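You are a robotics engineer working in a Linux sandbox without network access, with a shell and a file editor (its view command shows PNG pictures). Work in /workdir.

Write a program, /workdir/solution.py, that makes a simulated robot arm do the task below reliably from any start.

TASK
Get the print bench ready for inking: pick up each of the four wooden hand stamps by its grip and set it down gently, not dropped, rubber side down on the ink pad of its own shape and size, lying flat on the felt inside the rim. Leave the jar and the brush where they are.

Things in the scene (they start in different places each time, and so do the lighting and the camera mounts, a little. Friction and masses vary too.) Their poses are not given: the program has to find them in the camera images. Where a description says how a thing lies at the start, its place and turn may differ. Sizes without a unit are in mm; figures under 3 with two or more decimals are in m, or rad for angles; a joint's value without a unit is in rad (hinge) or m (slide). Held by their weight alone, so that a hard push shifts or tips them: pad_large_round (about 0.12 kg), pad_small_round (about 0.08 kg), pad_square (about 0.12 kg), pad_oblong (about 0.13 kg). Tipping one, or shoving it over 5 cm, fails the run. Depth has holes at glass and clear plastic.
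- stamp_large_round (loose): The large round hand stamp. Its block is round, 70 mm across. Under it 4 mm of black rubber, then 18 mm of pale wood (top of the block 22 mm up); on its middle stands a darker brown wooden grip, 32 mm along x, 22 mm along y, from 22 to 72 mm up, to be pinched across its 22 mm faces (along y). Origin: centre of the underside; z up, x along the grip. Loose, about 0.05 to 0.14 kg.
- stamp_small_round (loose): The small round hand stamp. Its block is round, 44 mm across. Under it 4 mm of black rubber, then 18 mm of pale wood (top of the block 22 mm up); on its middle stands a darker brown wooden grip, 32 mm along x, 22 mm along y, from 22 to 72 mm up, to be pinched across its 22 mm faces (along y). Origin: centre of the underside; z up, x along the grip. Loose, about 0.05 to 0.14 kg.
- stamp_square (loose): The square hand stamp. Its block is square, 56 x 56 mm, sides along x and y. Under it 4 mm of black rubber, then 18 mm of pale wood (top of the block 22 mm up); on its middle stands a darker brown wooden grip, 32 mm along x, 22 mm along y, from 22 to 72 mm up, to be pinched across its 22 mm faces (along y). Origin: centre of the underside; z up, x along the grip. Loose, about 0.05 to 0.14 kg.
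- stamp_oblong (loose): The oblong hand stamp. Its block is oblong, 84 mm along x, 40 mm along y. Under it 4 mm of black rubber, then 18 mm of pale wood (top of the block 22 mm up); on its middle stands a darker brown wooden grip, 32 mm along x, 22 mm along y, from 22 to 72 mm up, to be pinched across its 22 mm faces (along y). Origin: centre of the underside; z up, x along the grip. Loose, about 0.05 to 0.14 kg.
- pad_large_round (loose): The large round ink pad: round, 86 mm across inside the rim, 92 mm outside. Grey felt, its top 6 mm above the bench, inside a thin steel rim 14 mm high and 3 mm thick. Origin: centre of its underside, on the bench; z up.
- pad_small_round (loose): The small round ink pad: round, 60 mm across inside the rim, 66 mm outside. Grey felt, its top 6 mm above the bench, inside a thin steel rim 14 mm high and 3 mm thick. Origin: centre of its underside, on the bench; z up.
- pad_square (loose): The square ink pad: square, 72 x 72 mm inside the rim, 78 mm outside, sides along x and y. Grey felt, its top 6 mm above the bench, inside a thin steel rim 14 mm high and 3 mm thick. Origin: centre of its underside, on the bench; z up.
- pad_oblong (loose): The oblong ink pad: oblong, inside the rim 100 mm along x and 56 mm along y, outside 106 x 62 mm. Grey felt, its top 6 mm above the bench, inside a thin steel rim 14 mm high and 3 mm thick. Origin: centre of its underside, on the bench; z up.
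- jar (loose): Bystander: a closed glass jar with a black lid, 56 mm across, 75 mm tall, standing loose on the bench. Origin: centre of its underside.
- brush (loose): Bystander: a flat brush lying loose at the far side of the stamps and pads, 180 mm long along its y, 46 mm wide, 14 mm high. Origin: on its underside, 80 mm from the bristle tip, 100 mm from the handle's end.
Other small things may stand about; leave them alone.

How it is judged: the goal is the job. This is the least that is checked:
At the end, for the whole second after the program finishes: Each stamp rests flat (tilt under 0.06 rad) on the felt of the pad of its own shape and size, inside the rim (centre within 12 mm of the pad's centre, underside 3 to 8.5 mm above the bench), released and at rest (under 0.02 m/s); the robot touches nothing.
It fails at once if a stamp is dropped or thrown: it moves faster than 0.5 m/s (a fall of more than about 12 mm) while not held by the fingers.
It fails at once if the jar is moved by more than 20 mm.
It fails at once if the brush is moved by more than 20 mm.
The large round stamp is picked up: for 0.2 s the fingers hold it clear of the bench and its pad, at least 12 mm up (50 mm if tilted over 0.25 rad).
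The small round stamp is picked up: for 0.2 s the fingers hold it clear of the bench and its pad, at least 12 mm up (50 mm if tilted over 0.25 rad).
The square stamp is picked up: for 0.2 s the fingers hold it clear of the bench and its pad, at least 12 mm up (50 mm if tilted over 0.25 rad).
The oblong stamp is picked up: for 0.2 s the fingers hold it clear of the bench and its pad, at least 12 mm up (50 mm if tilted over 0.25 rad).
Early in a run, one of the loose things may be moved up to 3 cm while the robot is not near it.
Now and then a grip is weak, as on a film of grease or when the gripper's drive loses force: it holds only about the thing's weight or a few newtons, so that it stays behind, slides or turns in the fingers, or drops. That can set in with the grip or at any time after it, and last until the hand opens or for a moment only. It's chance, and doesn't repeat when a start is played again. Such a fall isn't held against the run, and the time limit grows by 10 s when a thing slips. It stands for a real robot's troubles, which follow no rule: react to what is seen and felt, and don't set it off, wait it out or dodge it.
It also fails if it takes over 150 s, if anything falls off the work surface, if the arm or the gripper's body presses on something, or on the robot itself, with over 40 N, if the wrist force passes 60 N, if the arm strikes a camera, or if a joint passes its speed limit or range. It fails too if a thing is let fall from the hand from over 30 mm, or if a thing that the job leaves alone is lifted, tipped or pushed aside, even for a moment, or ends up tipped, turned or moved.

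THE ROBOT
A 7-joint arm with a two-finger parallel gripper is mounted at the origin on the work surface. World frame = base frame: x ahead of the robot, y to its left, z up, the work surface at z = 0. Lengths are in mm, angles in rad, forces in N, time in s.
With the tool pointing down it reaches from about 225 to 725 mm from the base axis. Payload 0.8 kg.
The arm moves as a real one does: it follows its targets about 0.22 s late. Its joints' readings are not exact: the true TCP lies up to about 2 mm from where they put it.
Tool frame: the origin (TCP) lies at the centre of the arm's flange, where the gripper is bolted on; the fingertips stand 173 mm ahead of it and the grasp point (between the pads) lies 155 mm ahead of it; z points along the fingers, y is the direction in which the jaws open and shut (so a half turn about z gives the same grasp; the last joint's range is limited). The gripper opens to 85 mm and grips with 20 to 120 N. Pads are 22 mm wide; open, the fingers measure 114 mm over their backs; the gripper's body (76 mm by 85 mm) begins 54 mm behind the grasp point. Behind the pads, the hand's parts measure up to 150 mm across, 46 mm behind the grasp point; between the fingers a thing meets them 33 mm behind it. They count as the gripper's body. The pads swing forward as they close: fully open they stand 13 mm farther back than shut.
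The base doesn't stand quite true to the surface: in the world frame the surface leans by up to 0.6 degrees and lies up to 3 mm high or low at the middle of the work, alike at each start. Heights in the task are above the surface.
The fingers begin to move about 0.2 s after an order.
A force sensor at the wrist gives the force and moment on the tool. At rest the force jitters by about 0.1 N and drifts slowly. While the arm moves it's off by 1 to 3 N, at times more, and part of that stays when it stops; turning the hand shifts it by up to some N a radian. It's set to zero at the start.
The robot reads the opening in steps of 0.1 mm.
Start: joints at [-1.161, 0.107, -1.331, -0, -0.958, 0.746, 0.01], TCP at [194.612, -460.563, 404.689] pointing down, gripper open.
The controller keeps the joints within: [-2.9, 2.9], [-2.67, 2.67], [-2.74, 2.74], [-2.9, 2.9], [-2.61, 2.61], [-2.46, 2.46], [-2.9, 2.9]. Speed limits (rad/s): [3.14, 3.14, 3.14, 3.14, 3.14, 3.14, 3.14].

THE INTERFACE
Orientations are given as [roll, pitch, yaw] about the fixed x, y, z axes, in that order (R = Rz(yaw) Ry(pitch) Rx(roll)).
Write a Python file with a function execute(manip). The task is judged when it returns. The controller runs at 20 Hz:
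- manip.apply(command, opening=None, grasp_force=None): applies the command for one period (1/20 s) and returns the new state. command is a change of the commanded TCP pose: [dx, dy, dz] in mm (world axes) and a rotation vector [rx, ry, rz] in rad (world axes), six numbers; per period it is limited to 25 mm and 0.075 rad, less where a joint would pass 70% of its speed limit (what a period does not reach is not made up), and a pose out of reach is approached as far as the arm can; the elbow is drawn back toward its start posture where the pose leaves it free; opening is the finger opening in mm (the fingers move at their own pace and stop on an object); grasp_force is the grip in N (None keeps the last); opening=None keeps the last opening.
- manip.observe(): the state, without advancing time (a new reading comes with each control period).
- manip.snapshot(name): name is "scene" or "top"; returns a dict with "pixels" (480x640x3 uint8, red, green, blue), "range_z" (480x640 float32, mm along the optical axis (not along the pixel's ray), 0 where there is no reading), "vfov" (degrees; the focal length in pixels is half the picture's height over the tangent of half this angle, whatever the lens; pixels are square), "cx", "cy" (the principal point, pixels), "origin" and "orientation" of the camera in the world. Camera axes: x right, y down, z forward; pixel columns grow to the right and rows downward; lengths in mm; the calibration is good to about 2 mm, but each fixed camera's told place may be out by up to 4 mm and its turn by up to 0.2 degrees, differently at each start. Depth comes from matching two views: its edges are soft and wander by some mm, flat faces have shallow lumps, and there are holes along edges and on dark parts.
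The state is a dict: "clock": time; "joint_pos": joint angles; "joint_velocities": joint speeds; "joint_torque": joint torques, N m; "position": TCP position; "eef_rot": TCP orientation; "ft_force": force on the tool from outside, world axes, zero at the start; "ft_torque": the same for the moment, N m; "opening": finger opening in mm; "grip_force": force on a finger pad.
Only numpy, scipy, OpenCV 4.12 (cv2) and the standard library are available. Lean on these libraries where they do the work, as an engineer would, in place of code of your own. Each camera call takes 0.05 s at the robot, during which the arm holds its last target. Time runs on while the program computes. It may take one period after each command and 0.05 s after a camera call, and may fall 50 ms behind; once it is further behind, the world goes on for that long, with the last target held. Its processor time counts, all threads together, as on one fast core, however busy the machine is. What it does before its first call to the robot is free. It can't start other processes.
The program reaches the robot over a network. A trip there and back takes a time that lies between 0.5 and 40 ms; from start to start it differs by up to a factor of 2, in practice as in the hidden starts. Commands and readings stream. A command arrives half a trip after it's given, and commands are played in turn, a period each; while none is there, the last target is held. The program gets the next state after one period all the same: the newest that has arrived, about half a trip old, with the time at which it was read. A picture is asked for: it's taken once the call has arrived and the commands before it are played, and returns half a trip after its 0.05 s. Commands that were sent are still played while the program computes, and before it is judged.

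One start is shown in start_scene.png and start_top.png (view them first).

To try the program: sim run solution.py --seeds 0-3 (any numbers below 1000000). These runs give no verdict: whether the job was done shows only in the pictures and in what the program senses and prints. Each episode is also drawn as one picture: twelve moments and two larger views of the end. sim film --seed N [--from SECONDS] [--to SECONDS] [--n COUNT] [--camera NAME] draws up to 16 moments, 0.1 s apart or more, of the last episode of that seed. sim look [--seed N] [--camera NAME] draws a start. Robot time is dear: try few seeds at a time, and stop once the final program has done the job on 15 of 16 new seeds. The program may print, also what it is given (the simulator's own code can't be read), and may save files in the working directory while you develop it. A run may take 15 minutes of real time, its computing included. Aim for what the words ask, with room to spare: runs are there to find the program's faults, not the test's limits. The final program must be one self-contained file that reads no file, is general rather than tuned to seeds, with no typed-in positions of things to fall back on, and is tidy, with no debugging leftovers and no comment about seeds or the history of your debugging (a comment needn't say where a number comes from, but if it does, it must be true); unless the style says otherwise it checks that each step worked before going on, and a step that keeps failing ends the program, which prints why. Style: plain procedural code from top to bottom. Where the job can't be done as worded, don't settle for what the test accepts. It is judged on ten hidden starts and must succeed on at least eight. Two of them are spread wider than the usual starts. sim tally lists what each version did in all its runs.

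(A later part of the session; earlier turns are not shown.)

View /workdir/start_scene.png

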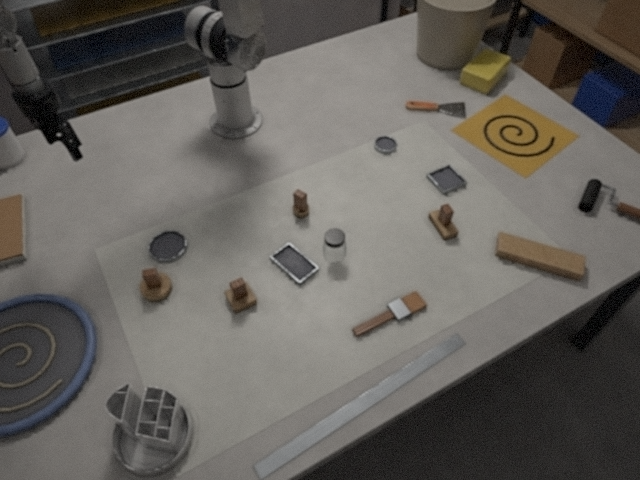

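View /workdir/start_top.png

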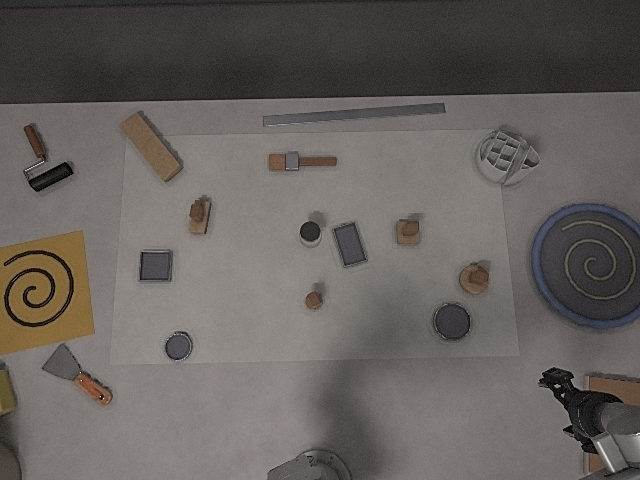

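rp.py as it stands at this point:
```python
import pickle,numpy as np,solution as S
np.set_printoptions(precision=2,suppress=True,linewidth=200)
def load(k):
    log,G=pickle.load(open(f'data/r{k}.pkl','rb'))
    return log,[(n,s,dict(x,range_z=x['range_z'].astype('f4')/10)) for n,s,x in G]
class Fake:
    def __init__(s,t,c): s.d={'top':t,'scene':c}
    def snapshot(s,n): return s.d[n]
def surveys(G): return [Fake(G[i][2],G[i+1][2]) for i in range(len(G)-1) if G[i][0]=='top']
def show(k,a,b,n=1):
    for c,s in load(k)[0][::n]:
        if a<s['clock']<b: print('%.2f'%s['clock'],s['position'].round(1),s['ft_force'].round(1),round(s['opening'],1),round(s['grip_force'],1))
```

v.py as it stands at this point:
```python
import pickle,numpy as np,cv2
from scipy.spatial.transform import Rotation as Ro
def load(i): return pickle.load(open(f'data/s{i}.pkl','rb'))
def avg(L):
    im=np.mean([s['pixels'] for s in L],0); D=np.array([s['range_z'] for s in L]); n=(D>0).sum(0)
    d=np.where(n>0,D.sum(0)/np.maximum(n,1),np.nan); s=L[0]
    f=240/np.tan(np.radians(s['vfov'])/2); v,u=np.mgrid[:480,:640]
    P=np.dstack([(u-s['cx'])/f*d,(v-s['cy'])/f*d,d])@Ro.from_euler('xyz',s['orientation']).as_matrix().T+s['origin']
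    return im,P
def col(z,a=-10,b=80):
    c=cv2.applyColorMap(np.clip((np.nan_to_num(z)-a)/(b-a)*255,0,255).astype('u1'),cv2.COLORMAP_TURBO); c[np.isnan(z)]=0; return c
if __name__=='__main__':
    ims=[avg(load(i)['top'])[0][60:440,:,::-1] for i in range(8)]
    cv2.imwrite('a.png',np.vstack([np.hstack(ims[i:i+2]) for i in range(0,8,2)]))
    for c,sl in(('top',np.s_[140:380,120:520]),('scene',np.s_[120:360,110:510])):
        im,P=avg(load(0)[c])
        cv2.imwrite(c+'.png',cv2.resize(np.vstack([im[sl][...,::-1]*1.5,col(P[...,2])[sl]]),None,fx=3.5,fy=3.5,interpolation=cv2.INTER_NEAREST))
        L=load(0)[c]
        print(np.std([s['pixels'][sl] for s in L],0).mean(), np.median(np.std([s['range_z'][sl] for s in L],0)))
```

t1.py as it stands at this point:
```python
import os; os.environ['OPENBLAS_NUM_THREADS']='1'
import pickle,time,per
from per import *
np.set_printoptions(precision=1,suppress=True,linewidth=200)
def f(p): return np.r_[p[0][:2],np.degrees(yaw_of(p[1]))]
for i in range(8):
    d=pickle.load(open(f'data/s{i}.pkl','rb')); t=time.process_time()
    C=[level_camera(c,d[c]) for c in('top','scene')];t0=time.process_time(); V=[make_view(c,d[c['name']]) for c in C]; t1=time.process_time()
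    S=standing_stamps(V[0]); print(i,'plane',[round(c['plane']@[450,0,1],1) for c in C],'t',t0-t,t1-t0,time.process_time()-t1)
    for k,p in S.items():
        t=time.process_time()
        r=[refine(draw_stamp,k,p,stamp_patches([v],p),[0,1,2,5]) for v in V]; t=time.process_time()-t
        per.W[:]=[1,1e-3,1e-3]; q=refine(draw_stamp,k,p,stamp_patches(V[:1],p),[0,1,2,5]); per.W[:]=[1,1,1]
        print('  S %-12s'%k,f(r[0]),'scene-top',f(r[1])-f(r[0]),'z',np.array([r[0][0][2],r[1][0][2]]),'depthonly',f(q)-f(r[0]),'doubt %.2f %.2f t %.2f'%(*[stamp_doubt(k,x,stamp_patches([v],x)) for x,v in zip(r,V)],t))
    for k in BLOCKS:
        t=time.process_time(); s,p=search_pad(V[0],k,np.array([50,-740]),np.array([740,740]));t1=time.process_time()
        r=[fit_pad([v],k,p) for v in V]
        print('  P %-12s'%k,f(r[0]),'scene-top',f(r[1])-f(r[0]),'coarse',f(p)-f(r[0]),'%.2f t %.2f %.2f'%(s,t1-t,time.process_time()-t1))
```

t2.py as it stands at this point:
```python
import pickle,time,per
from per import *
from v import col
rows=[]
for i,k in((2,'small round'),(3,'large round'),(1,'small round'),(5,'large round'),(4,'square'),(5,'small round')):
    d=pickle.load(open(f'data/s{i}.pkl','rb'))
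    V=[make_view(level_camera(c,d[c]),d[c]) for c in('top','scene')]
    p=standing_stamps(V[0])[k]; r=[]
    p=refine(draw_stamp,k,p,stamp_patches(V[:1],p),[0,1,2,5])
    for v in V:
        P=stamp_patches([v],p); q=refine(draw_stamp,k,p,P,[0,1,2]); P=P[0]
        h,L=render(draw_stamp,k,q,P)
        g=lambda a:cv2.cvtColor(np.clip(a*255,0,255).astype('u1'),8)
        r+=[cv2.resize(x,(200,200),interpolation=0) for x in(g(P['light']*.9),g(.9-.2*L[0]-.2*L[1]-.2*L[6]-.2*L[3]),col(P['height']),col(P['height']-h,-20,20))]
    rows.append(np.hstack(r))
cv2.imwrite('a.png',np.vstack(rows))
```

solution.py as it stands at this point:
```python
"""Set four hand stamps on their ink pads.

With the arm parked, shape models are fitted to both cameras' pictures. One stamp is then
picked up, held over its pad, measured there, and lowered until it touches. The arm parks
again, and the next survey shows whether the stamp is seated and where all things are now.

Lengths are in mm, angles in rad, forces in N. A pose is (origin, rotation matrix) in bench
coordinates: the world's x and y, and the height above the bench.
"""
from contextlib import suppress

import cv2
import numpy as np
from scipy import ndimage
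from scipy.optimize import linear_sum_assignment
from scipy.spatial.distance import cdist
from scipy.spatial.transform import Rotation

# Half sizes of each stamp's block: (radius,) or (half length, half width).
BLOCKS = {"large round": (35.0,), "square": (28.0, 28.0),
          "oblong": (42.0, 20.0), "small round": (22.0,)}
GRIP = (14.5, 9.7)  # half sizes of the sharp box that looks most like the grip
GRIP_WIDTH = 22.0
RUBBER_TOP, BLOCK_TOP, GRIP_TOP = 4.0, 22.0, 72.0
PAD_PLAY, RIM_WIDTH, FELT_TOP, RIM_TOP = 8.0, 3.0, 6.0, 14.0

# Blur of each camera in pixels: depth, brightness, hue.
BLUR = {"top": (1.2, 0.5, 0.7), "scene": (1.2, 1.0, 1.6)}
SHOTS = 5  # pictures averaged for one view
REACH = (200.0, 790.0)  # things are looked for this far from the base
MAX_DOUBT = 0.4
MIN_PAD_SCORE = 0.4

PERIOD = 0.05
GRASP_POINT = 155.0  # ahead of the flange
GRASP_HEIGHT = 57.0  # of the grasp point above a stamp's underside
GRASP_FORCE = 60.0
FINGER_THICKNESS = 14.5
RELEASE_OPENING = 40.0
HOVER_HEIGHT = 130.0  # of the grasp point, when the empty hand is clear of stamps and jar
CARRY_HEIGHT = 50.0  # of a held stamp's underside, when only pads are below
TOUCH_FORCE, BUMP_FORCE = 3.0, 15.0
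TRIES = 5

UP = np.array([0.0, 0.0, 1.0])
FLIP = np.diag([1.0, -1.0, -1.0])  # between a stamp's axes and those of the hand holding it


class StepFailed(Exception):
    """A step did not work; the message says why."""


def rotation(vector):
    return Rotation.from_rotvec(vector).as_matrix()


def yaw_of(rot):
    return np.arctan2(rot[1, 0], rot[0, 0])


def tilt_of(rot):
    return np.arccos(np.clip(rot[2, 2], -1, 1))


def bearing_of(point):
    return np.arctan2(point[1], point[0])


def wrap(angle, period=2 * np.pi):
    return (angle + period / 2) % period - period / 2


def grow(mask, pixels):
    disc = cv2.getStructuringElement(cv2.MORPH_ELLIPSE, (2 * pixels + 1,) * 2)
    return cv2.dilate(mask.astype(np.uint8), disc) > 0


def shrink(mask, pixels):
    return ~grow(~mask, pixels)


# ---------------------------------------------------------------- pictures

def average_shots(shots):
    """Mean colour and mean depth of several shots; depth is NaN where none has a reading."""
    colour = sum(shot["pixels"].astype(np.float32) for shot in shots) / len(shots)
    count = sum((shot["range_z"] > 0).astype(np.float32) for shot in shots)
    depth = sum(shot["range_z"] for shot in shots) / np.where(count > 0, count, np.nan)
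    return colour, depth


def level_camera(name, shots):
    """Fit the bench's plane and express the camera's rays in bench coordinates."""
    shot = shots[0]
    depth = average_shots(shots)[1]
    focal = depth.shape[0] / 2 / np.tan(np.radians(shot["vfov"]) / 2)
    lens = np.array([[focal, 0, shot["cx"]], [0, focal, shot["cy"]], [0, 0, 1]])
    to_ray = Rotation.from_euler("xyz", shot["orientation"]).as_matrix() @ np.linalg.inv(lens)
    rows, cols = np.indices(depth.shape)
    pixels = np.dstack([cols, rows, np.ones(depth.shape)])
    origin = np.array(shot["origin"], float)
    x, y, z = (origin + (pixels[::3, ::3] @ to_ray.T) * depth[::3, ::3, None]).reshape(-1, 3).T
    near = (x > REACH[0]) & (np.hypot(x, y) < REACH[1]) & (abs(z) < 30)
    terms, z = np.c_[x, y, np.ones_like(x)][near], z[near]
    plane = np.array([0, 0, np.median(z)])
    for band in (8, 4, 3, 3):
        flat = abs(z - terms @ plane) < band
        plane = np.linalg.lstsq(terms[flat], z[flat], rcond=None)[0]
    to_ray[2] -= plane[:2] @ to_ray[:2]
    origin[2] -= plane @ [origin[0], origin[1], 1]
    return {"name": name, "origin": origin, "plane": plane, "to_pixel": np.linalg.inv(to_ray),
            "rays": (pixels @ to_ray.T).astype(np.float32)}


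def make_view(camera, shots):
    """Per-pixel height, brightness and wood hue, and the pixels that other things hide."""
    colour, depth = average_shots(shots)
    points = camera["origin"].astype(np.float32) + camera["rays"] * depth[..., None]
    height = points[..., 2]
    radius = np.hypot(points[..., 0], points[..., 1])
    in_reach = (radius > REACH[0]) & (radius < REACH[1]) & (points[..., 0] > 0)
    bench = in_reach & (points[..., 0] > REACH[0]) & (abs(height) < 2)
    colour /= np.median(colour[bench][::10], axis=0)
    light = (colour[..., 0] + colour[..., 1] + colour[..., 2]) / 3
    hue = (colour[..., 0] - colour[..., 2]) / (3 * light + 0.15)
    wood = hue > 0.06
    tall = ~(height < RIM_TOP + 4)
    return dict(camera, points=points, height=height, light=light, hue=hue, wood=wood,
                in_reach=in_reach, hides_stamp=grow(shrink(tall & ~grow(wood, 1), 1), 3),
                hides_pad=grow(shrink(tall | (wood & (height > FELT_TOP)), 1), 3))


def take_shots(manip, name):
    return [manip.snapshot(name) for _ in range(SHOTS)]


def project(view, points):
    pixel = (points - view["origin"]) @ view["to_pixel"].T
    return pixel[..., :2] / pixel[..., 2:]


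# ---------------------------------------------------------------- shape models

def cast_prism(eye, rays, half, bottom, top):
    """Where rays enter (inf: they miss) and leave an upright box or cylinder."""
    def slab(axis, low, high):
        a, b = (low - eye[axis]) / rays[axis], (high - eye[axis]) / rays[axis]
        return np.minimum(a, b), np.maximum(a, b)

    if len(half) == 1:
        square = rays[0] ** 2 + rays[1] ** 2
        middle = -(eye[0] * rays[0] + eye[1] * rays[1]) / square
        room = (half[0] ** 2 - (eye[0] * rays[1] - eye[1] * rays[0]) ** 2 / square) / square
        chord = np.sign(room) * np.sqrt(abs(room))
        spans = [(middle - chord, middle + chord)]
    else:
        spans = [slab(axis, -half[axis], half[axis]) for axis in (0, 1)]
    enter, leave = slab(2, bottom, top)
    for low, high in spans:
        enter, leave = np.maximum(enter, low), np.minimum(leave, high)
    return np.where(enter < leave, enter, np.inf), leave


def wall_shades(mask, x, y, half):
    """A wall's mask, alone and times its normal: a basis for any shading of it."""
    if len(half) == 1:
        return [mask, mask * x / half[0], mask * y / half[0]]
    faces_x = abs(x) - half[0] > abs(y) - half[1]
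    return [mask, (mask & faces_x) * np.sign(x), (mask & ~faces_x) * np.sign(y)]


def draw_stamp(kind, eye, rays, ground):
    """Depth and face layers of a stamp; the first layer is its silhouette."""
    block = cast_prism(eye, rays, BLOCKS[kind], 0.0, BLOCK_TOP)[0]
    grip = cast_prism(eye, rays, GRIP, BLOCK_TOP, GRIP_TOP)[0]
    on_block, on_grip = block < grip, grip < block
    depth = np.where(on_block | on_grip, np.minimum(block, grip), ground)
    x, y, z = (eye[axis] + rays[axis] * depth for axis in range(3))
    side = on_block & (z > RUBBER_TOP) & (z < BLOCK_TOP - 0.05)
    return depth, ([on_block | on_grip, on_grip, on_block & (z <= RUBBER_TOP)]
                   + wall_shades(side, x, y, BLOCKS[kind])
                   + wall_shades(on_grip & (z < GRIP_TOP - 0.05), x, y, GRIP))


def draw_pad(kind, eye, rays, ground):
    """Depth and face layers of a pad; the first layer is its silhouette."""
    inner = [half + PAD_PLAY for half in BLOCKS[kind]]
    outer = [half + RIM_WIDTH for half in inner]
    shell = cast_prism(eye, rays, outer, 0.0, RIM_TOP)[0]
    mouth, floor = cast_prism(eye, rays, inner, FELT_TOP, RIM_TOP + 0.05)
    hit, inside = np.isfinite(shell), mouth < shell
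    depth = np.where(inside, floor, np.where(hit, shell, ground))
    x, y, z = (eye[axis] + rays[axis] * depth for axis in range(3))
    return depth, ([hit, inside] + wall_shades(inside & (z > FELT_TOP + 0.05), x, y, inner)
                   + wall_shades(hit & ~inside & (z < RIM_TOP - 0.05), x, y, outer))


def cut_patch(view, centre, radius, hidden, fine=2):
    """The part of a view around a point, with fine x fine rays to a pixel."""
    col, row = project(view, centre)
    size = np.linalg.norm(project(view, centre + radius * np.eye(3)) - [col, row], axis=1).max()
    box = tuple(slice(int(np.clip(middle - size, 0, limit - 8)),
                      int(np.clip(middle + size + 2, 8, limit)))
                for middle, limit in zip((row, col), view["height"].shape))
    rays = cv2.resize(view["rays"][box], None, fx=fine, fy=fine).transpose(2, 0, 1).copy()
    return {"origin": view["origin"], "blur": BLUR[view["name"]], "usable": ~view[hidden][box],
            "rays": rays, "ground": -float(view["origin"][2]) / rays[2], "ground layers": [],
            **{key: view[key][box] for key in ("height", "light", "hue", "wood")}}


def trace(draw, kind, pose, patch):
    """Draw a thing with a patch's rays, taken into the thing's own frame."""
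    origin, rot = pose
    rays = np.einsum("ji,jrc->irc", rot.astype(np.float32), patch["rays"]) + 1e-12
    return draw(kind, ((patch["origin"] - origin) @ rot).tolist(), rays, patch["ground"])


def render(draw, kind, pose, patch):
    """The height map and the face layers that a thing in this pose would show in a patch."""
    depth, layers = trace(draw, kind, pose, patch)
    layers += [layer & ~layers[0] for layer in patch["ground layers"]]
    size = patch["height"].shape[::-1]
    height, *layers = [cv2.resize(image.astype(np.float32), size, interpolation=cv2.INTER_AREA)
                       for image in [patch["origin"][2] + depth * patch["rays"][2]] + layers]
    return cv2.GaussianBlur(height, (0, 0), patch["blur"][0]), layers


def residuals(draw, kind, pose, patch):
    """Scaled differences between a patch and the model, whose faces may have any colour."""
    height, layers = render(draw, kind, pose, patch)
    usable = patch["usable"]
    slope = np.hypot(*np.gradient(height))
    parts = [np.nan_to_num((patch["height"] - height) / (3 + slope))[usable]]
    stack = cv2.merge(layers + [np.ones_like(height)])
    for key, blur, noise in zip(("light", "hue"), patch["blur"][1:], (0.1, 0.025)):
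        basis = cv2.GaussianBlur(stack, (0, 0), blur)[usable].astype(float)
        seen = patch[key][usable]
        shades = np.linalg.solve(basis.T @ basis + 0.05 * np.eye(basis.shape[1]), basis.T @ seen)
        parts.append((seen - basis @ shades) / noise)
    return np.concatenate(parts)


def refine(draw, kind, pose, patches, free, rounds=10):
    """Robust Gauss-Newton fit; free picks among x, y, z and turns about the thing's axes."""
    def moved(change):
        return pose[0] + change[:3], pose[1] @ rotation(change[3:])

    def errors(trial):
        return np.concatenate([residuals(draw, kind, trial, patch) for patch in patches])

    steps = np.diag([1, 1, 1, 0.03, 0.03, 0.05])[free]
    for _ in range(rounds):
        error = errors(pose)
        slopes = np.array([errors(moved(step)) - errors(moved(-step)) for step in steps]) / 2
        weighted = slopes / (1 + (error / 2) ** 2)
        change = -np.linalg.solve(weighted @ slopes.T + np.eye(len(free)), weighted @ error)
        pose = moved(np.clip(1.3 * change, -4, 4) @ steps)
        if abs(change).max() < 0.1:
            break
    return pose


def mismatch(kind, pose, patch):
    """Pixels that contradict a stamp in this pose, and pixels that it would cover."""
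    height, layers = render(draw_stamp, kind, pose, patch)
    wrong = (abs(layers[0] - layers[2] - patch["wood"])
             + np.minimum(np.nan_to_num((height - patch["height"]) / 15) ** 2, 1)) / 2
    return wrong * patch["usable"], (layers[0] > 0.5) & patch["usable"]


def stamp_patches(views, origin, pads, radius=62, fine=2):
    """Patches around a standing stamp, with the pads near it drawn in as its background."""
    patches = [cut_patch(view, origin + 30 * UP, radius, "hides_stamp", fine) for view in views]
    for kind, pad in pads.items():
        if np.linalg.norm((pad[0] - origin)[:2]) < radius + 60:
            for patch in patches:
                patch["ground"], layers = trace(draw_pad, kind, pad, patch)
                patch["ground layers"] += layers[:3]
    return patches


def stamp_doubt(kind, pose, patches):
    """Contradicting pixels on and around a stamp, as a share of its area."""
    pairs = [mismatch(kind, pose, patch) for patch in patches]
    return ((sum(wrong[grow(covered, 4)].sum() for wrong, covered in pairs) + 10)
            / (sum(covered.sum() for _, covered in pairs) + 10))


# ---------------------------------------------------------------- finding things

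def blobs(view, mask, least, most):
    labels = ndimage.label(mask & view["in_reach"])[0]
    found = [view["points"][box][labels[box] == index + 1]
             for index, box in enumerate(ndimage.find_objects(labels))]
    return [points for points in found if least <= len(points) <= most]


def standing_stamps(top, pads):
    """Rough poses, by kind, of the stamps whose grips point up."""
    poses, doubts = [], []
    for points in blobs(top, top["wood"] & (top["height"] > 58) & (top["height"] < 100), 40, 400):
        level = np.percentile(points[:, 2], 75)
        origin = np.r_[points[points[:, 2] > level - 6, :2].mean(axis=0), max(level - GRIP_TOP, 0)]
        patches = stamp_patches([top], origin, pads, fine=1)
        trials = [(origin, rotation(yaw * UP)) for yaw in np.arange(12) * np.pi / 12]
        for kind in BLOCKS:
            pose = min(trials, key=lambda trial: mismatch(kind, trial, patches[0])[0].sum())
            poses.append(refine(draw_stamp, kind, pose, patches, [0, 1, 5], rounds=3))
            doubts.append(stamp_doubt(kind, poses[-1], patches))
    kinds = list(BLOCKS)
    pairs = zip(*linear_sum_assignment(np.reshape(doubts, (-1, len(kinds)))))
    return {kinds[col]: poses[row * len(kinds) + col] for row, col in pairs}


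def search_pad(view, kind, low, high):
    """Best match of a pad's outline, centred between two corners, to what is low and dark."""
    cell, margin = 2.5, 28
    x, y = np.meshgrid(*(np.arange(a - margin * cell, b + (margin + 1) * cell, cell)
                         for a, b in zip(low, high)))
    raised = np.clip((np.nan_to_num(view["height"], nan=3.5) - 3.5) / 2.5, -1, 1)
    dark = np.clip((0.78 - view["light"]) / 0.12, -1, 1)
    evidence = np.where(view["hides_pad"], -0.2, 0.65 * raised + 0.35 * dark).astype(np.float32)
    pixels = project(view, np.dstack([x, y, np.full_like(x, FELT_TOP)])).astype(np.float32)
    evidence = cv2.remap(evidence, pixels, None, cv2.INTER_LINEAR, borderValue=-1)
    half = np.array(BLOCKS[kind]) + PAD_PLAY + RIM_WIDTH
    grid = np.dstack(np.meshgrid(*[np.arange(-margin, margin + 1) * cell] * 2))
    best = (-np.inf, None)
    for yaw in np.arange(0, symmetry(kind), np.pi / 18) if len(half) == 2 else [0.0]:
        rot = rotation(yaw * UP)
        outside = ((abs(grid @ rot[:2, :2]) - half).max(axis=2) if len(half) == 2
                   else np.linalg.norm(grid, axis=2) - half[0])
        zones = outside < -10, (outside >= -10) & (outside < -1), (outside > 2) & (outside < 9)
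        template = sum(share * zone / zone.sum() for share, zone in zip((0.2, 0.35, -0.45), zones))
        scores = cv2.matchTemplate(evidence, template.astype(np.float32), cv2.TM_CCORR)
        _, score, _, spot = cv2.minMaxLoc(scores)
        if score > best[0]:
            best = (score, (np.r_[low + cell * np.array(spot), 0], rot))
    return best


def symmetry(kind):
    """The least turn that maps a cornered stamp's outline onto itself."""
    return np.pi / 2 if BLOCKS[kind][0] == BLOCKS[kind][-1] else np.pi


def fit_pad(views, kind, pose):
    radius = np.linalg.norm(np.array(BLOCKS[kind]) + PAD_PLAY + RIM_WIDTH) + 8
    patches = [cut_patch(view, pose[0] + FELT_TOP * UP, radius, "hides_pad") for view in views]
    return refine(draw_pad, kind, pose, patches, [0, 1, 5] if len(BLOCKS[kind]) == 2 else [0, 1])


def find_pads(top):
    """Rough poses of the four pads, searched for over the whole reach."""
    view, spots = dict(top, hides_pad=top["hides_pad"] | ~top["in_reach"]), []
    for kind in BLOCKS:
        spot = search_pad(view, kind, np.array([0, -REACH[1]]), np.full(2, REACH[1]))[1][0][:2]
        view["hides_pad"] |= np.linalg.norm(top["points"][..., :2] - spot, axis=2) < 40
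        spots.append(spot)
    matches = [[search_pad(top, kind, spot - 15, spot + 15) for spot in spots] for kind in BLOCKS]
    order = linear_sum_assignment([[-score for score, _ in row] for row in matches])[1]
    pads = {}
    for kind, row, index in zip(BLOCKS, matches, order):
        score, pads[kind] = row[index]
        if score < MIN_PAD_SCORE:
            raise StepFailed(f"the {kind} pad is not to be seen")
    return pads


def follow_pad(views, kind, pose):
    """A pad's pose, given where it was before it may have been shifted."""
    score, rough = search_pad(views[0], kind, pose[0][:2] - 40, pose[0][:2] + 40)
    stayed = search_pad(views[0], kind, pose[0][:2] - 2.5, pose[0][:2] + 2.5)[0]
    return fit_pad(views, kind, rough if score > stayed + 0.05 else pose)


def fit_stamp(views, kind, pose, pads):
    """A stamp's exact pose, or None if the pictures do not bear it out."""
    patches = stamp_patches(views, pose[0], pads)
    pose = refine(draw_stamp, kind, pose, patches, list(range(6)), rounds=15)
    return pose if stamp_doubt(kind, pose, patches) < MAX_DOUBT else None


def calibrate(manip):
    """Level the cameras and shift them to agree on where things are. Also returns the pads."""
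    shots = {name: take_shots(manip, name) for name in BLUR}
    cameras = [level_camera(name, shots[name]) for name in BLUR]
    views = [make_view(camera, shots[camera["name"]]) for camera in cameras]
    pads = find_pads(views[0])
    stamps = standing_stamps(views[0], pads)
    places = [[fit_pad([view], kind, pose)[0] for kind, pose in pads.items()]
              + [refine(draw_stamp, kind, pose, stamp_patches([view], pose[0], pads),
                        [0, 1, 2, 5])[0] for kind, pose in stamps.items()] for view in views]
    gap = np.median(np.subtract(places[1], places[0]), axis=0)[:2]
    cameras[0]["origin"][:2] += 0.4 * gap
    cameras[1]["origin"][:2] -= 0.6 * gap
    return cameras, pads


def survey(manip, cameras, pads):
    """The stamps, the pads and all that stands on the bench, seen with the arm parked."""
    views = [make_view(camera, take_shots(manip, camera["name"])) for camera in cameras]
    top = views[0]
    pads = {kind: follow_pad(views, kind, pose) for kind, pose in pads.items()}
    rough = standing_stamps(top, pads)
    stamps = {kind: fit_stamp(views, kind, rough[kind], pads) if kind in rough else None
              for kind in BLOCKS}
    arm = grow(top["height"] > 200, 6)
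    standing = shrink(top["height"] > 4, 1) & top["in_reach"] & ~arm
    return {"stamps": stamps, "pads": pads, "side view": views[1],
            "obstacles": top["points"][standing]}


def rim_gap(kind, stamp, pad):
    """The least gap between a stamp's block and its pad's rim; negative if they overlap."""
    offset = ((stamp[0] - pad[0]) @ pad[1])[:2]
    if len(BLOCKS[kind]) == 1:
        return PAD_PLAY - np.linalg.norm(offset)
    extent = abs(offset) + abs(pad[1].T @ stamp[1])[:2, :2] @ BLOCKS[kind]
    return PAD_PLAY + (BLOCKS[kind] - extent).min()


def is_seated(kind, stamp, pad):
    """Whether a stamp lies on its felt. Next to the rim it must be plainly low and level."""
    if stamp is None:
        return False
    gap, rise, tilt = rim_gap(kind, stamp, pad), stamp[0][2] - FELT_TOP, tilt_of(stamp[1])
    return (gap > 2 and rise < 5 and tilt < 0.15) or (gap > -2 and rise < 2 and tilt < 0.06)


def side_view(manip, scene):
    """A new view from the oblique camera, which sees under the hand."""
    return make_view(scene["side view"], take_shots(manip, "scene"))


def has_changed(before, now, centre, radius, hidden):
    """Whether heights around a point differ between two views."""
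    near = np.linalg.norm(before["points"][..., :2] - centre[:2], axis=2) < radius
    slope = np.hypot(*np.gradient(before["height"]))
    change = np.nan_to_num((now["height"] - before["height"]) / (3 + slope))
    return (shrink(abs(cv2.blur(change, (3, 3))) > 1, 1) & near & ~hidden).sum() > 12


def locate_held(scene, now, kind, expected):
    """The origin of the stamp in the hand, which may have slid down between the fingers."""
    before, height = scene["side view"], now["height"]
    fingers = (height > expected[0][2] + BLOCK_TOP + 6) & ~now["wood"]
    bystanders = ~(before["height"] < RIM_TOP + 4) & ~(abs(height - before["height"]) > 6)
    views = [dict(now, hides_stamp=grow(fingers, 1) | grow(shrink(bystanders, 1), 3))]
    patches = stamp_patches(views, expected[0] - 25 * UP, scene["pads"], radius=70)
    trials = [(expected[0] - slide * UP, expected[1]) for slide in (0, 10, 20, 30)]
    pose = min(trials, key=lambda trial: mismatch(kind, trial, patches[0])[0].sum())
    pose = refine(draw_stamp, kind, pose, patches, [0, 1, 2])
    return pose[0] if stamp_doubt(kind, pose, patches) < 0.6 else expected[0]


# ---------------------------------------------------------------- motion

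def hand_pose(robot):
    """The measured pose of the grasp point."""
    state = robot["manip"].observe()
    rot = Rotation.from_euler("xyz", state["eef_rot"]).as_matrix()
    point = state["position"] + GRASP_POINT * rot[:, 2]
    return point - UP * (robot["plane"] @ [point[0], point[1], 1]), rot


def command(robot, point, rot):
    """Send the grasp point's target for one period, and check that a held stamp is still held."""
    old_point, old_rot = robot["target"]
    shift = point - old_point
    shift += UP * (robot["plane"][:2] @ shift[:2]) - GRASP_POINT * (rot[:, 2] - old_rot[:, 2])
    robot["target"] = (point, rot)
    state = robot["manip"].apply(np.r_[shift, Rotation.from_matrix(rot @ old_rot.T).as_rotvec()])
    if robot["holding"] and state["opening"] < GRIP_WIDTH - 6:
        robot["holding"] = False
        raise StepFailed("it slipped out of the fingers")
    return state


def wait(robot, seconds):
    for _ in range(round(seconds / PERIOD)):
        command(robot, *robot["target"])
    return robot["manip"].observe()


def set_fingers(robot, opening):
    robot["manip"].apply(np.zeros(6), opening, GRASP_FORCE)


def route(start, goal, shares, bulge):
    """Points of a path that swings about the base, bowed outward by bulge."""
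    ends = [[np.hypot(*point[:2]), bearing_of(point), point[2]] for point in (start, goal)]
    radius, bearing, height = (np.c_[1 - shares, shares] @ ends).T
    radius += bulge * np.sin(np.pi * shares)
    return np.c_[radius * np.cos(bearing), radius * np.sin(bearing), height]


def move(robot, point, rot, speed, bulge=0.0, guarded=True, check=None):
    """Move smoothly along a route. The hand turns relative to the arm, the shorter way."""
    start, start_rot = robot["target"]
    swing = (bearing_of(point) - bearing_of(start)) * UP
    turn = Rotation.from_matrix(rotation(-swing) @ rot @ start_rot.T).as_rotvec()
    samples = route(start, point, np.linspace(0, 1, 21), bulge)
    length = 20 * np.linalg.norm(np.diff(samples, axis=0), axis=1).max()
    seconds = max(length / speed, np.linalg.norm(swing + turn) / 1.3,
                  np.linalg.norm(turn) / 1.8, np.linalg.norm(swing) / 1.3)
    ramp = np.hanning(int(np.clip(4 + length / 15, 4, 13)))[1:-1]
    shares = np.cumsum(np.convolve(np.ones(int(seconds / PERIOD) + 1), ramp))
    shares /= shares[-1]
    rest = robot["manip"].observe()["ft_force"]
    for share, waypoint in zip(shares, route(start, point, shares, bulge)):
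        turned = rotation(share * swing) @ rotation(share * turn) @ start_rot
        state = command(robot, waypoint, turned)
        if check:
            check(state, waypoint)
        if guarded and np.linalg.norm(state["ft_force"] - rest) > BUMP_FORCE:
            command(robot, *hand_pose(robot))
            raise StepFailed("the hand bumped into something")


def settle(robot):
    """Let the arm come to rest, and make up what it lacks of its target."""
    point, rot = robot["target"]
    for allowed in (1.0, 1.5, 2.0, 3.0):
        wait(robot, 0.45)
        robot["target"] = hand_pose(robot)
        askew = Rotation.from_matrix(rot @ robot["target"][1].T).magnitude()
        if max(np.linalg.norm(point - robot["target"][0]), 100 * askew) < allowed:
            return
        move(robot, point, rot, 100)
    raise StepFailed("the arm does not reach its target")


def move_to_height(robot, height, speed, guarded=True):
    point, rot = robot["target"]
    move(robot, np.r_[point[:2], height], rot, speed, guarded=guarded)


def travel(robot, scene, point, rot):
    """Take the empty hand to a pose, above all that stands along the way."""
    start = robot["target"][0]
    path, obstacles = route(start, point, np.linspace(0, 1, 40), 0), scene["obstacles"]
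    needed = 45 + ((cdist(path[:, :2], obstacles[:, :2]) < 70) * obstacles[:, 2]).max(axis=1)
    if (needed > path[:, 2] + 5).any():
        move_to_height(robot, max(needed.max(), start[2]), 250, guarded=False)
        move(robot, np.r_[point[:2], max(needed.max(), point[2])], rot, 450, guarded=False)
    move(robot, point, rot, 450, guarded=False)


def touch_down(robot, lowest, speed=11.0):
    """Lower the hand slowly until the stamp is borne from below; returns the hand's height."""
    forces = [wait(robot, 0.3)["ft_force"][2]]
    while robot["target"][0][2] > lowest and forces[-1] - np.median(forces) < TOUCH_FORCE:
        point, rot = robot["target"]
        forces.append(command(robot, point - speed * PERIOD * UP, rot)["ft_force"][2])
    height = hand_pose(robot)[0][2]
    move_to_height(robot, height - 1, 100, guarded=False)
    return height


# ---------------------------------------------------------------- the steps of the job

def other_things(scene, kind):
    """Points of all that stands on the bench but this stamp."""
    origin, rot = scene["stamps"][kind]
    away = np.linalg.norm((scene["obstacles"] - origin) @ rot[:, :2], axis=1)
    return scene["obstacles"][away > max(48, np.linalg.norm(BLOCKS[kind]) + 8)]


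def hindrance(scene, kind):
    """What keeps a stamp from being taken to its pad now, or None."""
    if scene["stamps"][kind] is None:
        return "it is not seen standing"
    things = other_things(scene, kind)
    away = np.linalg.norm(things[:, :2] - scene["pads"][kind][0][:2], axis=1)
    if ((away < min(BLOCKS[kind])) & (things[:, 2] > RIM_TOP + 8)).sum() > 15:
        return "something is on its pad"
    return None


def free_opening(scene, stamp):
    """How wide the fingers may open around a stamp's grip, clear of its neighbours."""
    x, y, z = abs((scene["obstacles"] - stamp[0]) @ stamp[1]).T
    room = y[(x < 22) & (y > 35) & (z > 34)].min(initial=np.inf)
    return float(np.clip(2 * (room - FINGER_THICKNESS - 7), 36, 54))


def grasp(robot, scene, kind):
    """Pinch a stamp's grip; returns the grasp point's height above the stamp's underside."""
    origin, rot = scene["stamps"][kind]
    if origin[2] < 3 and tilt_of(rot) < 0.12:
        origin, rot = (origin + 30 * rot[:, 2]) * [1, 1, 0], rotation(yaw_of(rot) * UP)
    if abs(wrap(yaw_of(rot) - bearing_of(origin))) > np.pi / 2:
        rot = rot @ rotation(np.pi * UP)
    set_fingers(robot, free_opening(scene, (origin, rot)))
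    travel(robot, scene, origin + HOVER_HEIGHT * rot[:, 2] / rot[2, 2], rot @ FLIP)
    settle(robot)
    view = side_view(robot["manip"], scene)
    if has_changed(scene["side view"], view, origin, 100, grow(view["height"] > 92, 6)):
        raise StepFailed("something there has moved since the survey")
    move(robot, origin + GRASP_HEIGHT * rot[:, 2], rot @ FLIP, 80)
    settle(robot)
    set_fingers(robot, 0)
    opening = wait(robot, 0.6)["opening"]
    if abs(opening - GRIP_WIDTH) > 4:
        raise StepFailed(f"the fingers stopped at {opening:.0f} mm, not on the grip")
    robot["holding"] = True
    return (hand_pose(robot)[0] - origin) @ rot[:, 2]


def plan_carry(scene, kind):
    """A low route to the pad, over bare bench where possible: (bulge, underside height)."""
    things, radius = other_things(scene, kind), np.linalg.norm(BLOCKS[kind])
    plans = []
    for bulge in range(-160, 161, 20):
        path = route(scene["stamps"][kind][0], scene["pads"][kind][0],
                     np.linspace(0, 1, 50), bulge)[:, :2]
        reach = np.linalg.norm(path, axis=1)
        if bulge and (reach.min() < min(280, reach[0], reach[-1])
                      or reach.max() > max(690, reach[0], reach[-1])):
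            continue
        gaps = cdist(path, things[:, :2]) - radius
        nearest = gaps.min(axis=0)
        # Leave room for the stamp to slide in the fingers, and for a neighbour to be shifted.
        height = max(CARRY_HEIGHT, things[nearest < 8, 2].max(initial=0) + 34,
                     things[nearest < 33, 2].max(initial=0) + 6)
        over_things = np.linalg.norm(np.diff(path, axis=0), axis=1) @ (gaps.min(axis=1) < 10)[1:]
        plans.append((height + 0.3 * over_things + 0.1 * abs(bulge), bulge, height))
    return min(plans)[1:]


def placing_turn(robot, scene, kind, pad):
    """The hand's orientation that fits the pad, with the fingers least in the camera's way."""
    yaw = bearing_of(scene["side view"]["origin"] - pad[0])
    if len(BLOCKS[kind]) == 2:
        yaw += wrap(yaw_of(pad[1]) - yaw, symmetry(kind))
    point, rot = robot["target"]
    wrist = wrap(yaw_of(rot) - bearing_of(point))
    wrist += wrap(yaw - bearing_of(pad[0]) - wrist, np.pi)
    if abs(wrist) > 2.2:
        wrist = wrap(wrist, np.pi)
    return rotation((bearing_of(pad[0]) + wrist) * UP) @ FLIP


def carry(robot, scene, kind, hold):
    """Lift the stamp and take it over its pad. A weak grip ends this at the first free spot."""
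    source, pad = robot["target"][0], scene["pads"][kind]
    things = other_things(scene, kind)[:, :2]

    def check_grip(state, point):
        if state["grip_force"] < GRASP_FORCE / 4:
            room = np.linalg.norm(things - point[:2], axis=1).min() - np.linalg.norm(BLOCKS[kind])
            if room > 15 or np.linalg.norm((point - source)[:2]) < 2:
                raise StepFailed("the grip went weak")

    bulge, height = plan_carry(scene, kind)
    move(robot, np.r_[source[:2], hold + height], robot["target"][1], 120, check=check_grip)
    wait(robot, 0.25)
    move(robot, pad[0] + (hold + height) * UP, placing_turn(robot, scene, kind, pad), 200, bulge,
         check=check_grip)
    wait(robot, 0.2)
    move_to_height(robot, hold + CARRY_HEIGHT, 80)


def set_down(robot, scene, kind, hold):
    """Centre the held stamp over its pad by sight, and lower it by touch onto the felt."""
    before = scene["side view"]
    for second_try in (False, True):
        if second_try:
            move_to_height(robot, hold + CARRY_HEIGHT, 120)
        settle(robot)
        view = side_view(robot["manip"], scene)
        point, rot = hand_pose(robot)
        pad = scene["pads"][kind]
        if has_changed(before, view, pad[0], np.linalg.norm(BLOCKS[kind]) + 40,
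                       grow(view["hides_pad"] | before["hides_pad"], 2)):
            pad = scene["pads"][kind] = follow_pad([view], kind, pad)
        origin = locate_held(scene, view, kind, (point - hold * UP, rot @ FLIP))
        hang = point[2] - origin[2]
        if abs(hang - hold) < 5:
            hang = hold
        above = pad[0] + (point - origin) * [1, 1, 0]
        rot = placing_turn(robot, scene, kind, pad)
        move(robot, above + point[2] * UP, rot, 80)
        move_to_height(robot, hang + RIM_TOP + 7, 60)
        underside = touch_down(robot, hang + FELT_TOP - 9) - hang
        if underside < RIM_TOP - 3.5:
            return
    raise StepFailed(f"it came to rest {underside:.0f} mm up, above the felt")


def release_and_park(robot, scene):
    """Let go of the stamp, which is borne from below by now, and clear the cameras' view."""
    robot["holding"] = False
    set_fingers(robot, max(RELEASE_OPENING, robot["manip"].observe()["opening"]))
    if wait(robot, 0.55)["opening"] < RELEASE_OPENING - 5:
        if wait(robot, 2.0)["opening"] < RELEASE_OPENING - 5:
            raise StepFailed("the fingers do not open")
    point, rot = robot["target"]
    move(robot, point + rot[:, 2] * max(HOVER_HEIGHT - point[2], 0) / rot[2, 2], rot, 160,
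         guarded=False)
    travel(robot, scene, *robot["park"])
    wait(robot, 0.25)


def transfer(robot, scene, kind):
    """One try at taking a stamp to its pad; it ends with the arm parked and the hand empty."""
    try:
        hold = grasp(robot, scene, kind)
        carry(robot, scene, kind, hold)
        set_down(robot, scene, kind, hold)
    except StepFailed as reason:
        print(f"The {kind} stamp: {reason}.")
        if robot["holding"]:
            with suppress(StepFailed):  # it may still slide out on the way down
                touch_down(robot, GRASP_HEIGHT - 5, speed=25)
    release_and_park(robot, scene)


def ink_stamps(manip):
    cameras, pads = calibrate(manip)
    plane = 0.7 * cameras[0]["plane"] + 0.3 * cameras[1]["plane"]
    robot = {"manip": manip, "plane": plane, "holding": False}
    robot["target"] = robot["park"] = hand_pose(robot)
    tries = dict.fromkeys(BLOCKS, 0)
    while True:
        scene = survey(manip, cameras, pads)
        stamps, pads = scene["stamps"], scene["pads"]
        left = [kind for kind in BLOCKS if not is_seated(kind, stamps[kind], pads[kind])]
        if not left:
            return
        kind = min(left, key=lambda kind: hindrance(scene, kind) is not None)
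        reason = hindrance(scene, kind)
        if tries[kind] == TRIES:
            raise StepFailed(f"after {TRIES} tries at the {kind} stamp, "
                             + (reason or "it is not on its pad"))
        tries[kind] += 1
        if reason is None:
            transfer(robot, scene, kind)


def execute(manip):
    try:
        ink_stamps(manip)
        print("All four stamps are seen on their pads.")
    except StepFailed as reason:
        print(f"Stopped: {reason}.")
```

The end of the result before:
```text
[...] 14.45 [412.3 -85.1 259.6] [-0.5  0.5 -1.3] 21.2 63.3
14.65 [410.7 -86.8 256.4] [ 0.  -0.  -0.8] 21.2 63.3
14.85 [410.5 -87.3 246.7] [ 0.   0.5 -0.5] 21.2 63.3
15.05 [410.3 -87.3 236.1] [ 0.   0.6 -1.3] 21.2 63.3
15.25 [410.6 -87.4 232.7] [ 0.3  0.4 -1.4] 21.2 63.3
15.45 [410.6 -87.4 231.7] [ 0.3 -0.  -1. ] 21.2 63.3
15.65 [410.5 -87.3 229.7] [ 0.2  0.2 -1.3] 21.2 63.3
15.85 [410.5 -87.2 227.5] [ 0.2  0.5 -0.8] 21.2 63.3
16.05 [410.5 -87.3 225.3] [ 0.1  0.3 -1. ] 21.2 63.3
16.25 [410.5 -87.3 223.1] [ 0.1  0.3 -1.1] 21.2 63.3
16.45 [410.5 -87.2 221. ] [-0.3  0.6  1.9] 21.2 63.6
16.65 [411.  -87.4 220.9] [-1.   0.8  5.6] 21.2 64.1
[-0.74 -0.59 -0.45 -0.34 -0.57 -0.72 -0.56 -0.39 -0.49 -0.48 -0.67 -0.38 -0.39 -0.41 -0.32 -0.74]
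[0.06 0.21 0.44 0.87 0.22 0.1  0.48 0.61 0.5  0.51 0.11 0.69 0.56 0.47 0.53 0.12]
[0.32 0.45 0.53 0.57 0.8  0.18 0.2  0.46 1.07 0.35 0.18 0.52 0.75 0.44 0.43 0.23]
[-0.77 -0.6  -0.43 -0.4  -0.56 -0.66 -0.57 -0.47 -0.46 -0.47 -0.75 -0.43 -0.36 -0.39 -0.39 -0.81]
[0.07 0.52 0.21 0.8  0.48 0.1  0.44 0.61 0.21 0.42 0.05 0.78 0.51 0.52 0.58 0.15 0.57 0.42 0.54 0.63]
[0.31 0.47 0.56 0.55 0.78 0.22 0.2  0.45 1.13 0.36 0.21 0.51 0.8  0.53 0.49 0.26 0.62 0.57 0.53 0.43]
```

```bash
cd /workdir; cat > t6.py <<'E'
from rp import *
import cv2
from v import col
rows=[]
F=surveys(load(2958665)[1]); c,p=S.calibrate(F[0]); sc=S.survey(F[-1],c,p)
V=[S.make_view(x,[F[-1].snapshot(x['name'])]) for x in c]; top=V[0]
print([(len(b),b.mean(0)) for b in S.blobs(top, top["wood"] & (top["height"] > 58) & (top["height"] < 100), 40, 400)])
for k,q in sc['stamps'].items():
    r=[]
    for P in S.stamp_patches(V,q[0],sc['pads']):
        w,cv=S.mismatch(k,q,P); print(k,S.stamp_doubt(k,q,[P]))
        r+=[cv2.resize(x,(200,200),interpolation=0) for x in(col(P['hue'],-.05,.3),col(P['hue']*P['light'],-.05,.2),col(P['wood']+2.*cv,0,3),col(w,0,1))]
    rows.append(np.hstack(r))
cv2.imwrite('a.png',np.vstack(rows))
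E
python3 t6.py
```

View /workdir/a.png

```text
[(112, array([576.46, -14.79,  72.29], dtype=float32)), (154, array([455.42, 415.59,  72.23], dtype=float32)), (103, array([413.55, -84.15,  70.94], dtype=float32)), (138, array([402.19, 135.86,  72.94], dtype=float32)), (191, array([210.04, 734.83,  59.79], dtype=float32))]
large round 0.1940172331881124
large round 0.11893295715062362
square 0.1999551479384782
square 0.10143869386302481
oblong 0.2600704417509191
oblong 0.1338167576431539
small round 0.286262703625532
small round 0.20388614214383638
```

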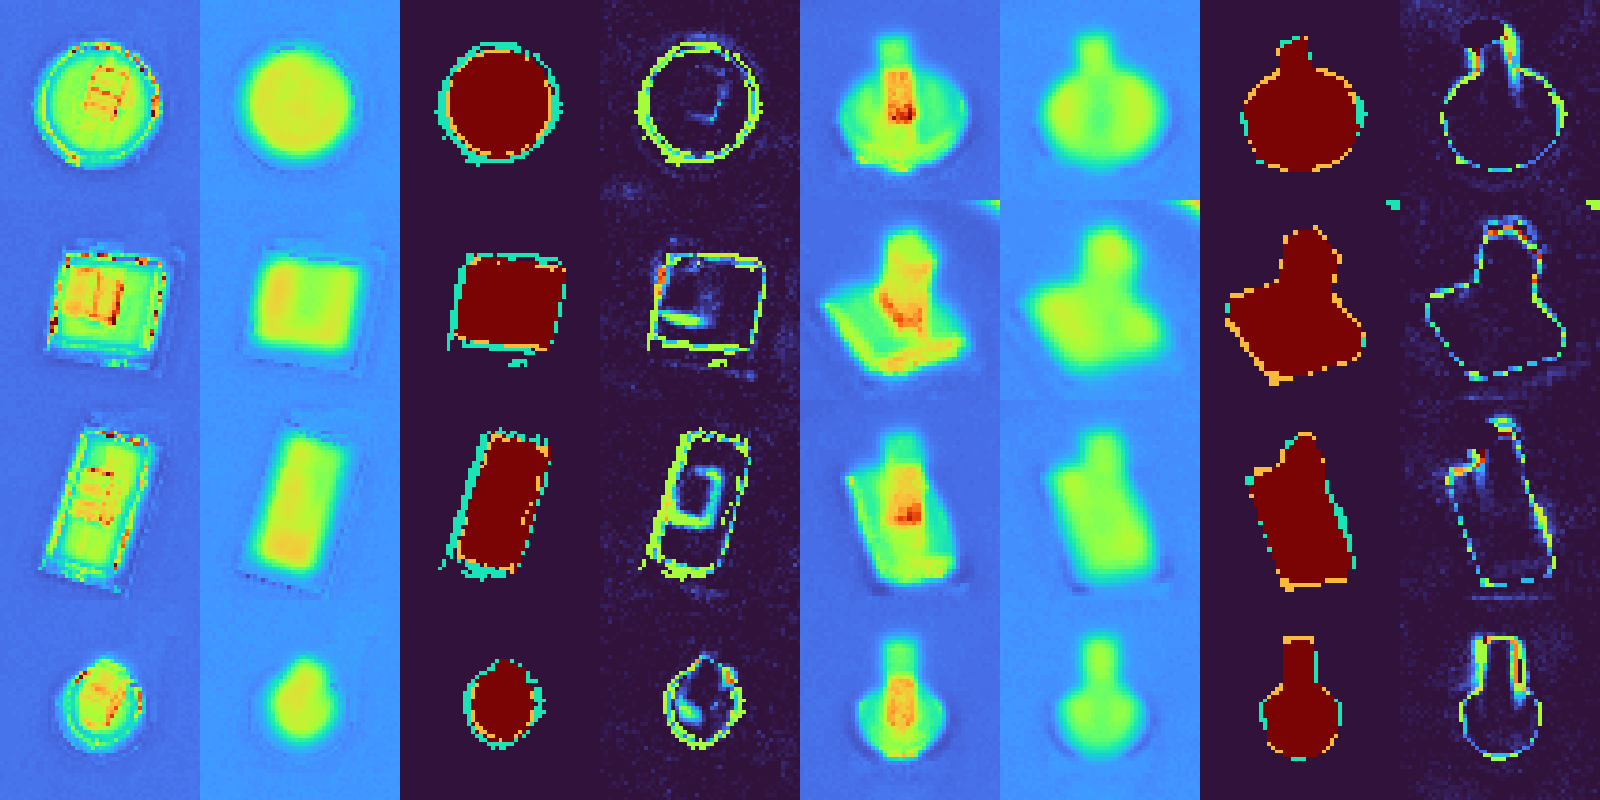

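```bash
cd /workdir; cat > t7.py <<'E'
import os; os.environ['OPENBLAS_NUM_THREADS']='1'
from rp import *
import cv2,types
cv2.setNumThreads(0)
src=open('solution.py').read()
D=[]
for i in range(8):
    d=pickle.load(open(f'data/s{i}.pkl','rb')); x=[]
    for c in('top','scene'):
        a,b=S.average_shots(d[c]); x.append(dict(d[c][0],pixels=a,range_z=np.nan_to_num(b)))
    D.append([Fake(*x)]*2)
for k in(3108875,2958665):
    F=surveys(load(k)[1]); D.append([F[0],F[-1]])
def ev(a):
    sg,th,bl,nz=a
    s=src.replace('(3 * light + 0.15)',f'(3 * cv2.GaussianBlur(light, (0, 0), {sg}) + 0.15)').replace('hue > 0.06',f'hue > {th}').replace('0.5, 0.7)',f'0.5, {bl})').replace('1.0, 1.6)',f'1.0, {bl})').replace('0.1, 0.025',f'0.1, {nz}')
    M=types.ModuleType('m'); exec(s,M.__dict__); M.SHOTS=1; l=M.linear_sum_assignment; last=[]
    def lsa(m): last[:]=[np.array(m),l(m)]; return last[1]
    M.linear_sum_assignment=lsa; Q=[];mg=[];T=[];Y=[]
    for f0,f in D:
        c,p=M.calibrate(f0); sc=M.survey(f,c,p); V=[M.make_view(x,[f.snapshot(x['name'])]) for x in c]
        m=last[0]; mg.append(min(np.delete(m[r],k).min()-m[r,k] for r,k in zip(*last[1])))
        Q.append([[M.stamp_doubt(k,q,[P]) for P in M.stamp_patches(V,q[0],sc['pads'])] for k,q in sc['stamps'].items()])
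        T+=[M.tilt_of(q[1]) for q in sc['stamps'].values()]
        for k in('large round','small round'):
            q=sc['stamps'][k]; y=[M.yaw_of(M.refine(M.draw_stamp,k,q,[P],[0,1,2,5])[1]) for P in M.stamp_patches(V,q[0],sc['pads'])]; Y.append(np.degrees(M.wrap(y[0]-y[1])))
    Q=np.array(Q)
    return f'{a} free {Q[:8].max((0,1))} seated {Q[8:].max((0,1))} margin {min(mg[:8]):.2f} {min(mg[8:]):.2f} tilt {np.mean(T):.3f} {max(T):.3f} yaw {np.std(Y):.1f}'
from multiprocessing import Pool
for s in Pool(4).map(ev,[(sg,th,bl,.025) for sg in(2,6) for th in(.055,.07) for bl in(1.5,2.0)]): print(s)
E
timeout 600 python3 t7.py
```

```text
(2, 0.055, 1.5, 0.025) free [0.21 0.21] seated [0.22 0.15] margin 0.11 0.03 tilt 0.023 0.069 yaw 6.4
(2, 0.055, 2.0, 0.025) free [0.22 0.22] seated [0.22 0.15] margin 0.12 0.03 tilt 0.023 0.067 yaw 6.5
(2, 0.07, 1.5, 0.025) free [0.26 0.26] seated [0.21 0.2 ] margin 0.06 0.05 tilt 0.023 0.071 yaw 5.4
(2, 0.07, 2.0, 0.025) free [0.26 0.26] seated [0.2 0.2] margin 0.06 0.06 tilt 0.024 0.069 yaw 4.4
(6, 0.055, 1.5, 0.025) free [0.25 0.25] seated [0.19 0.18] margin 0.10 0.04 tilt 0.024 0.076 yaw 5.5
(6, 0.055, 2.0, 0.025) free [0.25 0.25] seated [0.18 0.18] margin 0.09 0.04 tilt 0.023 0.073 yaw 5.7
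(6, 0.07, 1.5, 0.025) free [0.33 0.29] seated [0.23 0.24] margin 0.05 0.06 tilt 0.025 0.095 yaw 5.3
(6, 0.07, 2.0, 0.025) free [0.32 0.28] seated [0.22 0.24] margin 0.04 0.06 tilt 0.024 0.091 yaw 4.8
```

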